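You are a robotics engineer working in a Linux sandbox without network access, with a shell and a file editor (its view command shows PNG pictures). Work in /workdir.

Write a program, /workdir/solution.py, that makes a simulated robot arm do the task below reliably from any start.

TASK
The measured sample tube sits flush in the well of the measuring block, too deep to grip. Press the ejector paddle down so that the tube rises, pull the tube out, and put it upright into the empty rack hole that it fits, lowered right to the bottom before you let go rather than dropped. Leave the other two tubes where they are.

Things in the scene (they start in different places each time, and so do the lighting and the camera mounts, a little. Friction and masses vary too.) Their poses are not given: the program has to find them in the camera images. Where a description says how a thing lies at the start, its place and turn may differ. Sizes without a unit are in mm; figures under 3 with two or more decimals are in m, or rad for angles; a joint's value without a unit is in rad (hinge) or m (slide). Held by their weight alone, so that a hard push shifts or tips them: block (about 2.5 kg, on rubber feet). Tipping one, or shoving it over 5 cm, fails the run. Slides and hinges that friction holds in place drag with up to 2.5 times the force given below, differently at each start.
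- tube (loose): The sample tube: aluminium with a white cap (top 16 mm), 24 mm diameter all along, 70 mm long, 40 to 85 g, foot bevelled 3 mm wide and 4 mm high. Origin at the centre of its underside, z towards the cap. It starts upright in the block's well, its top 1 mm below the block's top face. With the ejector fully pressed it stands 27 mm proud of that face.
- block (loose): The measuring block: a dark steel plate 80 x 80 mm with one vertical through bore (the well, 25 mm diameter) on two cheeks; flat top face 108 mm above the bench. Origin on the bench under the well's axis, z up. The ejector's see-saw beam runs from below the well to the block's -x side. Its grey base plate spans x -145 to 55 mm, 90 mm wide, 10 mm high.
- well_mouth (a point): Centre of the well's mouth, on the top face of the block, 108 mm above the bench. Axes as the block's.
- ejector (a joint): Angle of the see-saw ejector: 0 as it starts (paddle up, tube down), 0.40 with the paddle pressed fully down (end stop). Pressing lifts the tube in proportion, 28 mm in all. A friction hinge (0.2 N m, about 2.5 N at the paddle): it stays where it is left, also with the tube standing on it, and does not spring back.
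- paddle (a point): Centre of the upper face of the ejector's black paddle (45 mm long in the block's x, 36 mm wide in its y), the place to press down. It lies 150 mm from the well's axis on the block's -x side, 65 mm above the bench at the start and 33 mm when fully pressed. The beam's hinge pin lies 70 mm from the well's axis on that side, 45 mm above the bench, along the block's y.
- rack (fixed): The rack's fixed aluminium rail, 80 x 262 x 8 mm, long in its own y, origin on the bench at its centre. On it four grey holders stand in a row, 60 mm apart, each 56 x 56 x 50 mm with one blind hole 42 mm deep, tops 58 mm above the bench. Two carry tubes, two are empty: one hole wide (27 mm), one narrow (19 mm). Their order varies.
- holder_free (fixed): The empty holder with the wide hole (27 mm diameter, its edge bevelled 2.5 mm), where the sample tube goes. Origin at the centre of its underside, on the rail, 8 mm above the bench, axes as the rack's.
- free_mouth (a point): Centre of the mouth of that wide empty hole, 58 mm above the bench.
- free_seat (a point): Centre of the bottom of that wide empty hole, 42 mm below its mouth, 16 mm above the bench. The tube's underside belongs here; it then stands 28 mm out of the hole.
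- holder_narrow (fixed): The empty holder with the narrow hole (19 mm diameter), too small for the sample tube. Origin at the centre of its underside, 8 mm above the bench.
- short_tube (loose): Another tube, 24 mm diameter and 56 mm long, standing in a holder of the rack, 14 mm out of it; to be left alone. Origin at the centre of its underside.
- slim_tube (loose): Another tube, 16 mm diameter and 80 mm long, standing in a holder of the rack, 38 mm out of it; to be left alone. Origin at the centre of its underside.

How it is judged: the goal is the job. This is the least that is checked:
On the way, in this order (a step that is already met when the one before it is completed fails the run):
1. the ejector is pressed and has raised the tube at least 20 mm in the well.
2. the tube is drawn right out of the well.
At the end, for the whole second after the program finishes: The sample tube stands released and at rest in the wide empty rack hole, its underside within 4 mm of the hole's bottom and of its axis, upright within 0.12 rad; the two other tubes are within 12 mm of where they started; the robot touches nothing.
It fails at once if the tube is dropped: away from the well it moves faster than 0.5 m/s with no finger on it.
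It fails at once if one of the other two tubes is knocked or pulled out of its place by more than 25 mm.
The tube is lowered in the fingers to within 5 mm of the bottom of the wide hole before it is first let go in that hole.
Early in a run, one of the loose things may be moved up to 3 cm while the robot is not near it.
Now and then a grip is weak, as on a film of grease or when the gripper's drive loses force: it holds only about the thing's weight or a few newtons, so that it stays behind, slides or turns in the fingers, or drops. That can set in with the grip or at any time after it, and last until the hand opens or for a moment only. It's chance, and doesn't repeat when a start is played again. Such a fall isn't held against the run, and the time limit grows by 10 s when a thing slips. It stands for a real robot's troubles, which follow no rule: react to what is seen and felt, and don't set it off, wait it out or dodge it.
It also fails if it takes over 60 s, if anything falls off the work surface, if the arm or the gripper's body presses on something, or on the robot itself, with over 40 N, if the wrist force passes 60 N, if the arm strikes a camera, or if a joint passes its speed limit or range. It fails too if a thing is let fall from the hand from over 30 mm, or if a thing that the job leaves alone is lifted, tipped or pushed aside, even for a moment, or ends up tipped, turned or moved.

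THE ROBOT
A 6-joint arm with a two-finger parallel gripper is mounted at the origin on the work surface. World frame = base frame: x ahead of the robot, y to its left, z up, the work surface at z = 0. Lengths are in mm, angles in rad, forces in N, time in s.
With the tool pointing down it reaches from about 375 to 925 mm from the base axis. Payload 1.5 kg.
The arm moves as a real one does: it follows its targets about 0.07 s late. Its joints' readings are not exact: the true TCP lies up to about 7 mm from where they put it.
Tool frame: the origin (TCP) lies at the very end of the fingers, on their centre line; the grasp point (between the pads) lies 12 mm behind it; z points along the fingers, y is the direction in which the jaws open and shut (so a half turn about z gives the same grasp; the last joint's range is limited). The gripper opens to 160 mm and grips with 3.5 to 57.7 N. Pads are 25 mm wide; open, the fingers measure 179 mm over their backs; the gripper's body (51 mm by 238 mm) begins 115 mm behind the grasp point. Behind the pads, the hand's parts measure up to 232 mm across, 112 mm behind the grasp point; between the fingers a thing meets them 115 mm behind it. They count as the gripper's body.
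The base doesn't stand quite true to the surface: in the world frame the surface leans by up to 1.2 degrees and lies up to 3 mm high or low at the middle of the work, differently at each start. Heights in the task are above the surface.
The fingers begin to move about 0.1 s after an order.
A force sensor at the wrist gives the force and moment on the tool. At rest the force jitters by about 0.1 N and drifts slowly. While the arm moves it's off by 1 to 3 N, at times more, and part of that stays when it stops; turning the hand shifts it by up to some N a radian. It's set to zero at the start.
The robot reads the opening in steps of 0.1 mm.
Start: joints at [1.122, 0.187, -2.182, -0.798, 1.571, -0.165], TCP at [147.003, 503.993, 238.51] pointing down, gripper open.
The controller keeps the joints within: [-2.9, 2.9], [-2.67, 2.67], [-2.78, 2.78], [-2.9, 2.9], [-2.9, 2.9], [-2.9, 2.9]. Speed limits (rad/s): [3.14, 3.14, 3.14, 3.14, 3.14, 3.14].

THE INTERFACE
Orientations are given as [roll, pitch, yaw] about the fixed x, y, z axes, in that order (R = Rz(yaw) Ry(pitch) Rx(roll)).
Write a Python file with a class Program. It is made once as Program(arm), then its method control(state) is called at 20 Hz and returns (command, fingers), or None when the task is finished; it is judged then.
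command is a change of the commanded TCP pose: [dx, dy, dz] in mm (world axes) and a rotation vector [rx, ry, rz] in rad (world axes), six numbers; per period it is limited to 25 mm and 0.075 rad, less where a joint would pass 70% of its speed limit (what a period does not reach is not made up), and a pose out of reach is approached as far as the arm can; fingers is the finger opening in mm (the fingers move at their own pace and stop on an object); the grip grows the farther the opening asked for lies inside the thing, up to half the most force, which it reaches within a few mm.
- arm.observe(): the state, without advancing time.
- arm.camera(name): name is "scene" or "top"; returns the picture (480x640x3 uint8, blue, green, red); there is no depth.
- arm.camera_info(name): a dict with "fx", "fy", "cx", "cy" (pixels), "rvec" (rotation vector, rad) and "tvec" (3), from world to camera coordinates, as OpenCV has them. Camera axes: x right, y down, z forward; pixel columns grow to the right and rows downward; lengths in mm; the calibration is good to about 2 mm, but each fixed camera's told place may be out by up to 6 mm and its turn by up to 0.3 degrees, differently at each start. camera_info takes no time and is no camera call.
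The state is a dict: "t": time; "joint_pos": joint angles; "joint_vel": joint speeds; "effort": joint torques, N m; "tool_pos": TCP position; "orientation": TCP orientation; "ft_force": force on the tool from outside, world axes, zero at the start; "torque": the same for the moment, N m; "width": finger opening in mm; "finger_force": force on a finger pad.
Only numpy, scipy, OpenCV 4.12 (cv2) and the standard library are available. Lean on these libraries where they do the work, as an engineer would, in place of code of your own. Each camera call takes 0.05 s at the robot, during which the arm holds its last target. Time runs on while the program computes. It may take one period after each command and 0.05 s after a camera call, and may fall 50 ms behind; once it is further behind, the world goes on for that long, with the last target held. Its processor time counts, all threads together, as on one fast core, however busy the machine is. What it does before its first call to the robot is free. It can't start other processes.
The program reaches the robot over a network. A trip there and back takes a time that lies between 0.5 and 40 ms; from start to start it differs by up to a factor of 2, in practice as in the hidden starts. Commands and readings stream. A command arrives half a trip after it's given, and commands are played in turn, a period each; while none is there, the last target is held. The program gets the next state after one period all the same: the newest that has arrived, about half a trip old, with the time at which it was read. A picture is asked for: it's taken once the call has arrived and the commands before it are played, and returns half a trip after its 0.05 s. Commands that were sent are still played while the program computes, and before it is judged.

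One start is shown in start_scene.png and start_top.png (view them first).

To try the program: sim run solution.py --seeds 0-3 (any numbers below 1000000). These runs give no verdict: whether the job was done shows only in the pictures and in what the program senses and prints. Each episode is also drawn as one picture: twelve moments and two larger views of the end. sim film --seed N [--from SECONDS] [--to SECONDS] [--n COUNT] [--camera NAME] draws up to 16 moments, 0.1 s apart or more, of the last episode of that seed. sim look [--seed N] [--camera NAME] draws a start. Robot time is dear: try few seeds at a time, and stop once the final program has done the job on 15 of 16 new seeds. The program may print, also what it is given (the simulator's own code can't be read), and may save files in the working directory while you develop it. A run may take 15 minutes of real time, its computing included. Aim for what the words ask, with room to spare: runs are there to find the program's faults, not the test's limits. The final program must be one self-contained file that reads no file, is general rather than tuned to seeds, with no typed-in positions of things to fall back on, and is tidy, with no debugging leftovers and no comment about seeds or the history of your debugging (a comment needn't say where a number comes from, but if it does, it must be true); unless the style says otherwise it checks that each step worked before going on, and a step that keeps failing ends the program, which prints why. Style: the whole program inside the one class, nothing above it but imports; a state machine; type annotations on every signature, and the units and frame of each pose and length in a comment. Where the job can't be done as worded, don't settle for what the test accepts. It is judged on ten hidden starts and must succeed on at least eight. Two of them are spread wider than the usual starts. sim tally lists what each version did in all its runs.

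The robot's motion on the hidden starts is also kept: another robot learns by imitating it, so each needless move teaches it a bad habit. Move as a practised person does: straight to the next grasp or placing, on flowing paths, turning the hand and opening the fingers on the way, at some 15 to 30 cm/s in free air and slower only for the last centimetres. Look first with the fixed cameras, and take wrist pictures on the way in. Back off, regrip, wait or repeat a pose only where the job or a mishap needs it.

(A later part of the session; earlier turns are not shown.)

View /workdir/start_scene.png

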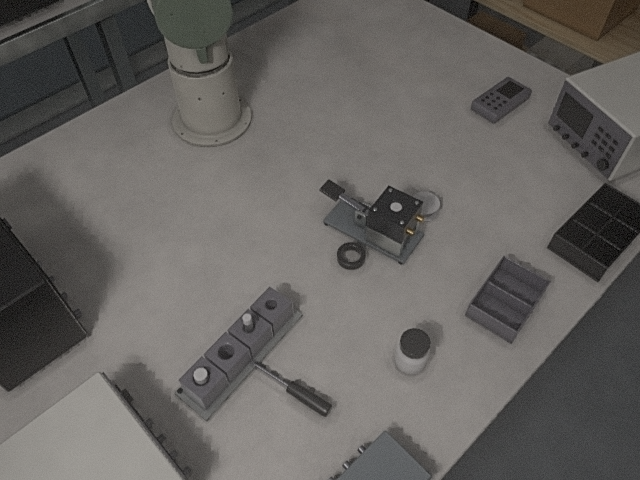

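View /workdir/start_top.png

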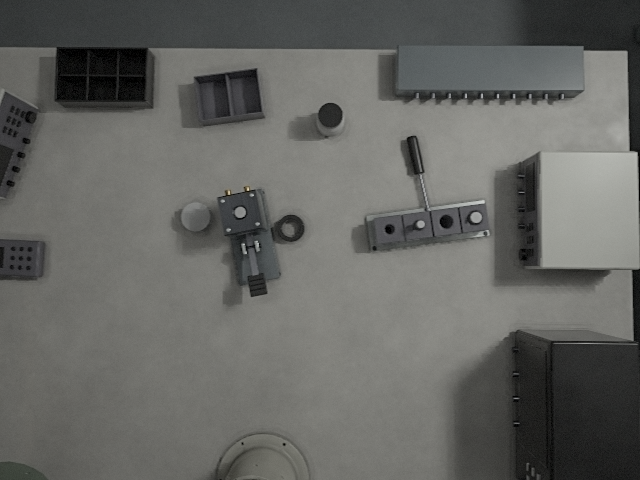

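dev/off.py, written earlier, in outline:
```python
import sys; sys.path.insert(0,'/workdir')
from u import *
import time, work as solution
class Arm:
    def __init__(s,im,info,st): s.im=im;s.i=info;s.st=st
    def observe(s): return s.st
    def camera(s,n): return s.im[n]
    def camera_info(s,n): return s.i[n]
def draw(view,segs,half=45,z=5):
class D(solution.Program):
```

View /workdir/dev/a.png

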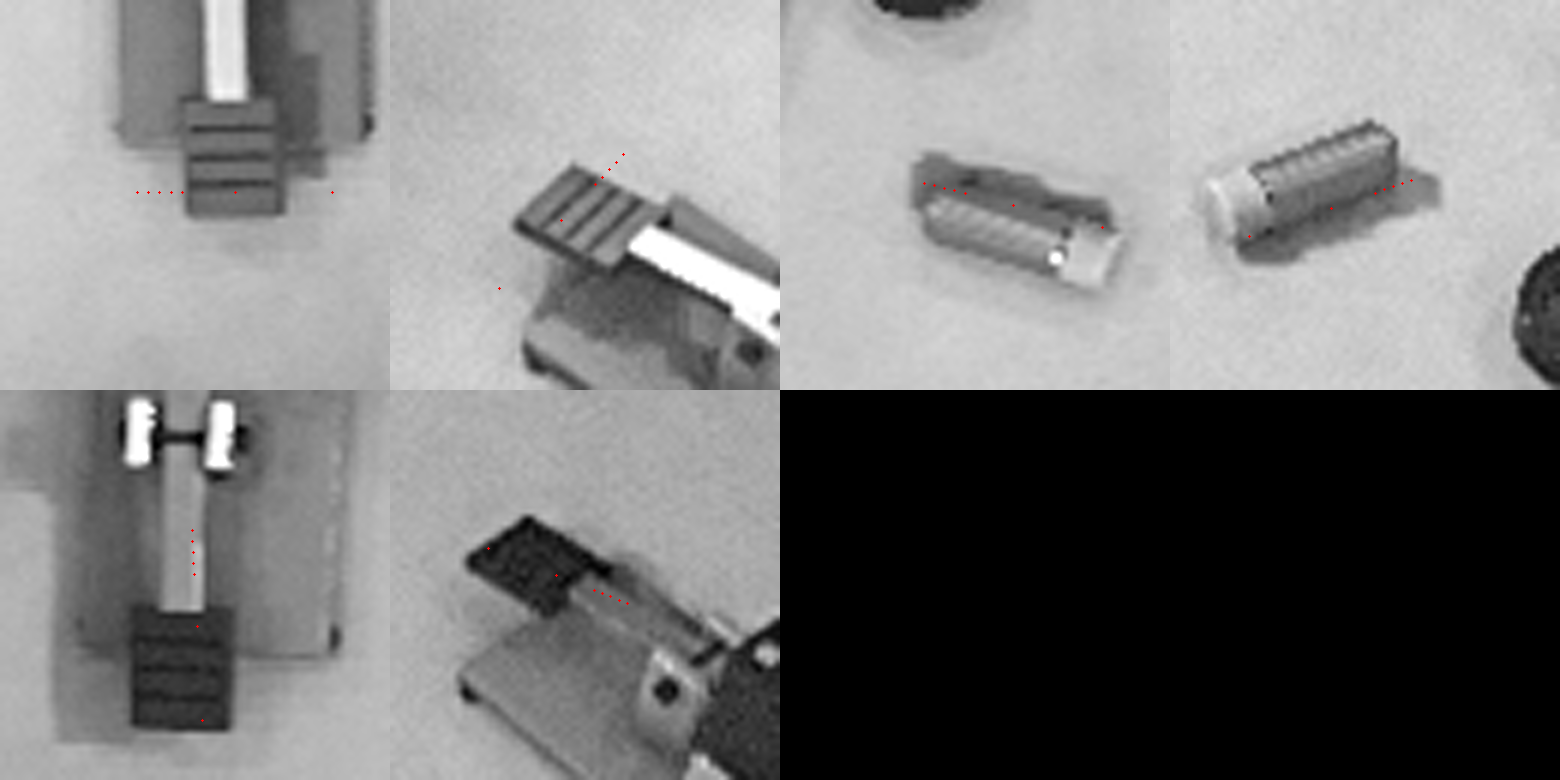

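```bash
cd /workdir/dev; cat > sh.py <<'E'
from off import *
rows=[]
for k,c in ((43852,(590,-230)),(26928,(500,70)),(18969,(525,25))):
    d=pickle.load(open(f'logs/{k}.pkl','rb'))
    arm=Arm({n:im for n,im,a,b in d['pics'][:4]},d['I'],d['L'][0][0]);D.N=[];p=D(arm);p.errors=d['errors']
    w=np.r_[np.array(c)-70,np.array(c)+70.];o={};r=[]
    for n,i in(('top',0),('scene',2)):
        a=np.mean([x[1] for x in d['pics'][i:i+2]],0).astype('f4');b=np.mean([x[1] for x in d['pics'][-4:][i:i+2]],0).astype('f4')
        o[n]=p._plan_view(n,cv2.GaussianBlur(np.log(b+10)-np.log(a+10),(0,0),.7),0,w);r+=[p._plan_view(n,b,0,w)*1.4,128+200*o[n]]
    r.append(128+200*(o['top']-o['scene']))
    t=o['top'];r.append(128+1500*(t-t.mean(2,keepdims=True)))
    rows.append(np.hstack([cv2.resize(np.clip(x,0,255).astype('u1'),None,fx=4.5,fy=4.5,interpolation=cv2.INTER_CUBIC) for x in r]))
cv2.imwrite('a.png',np.vstack(rows))
E
python3 sh.py
```

View /workdir/dev/a.png

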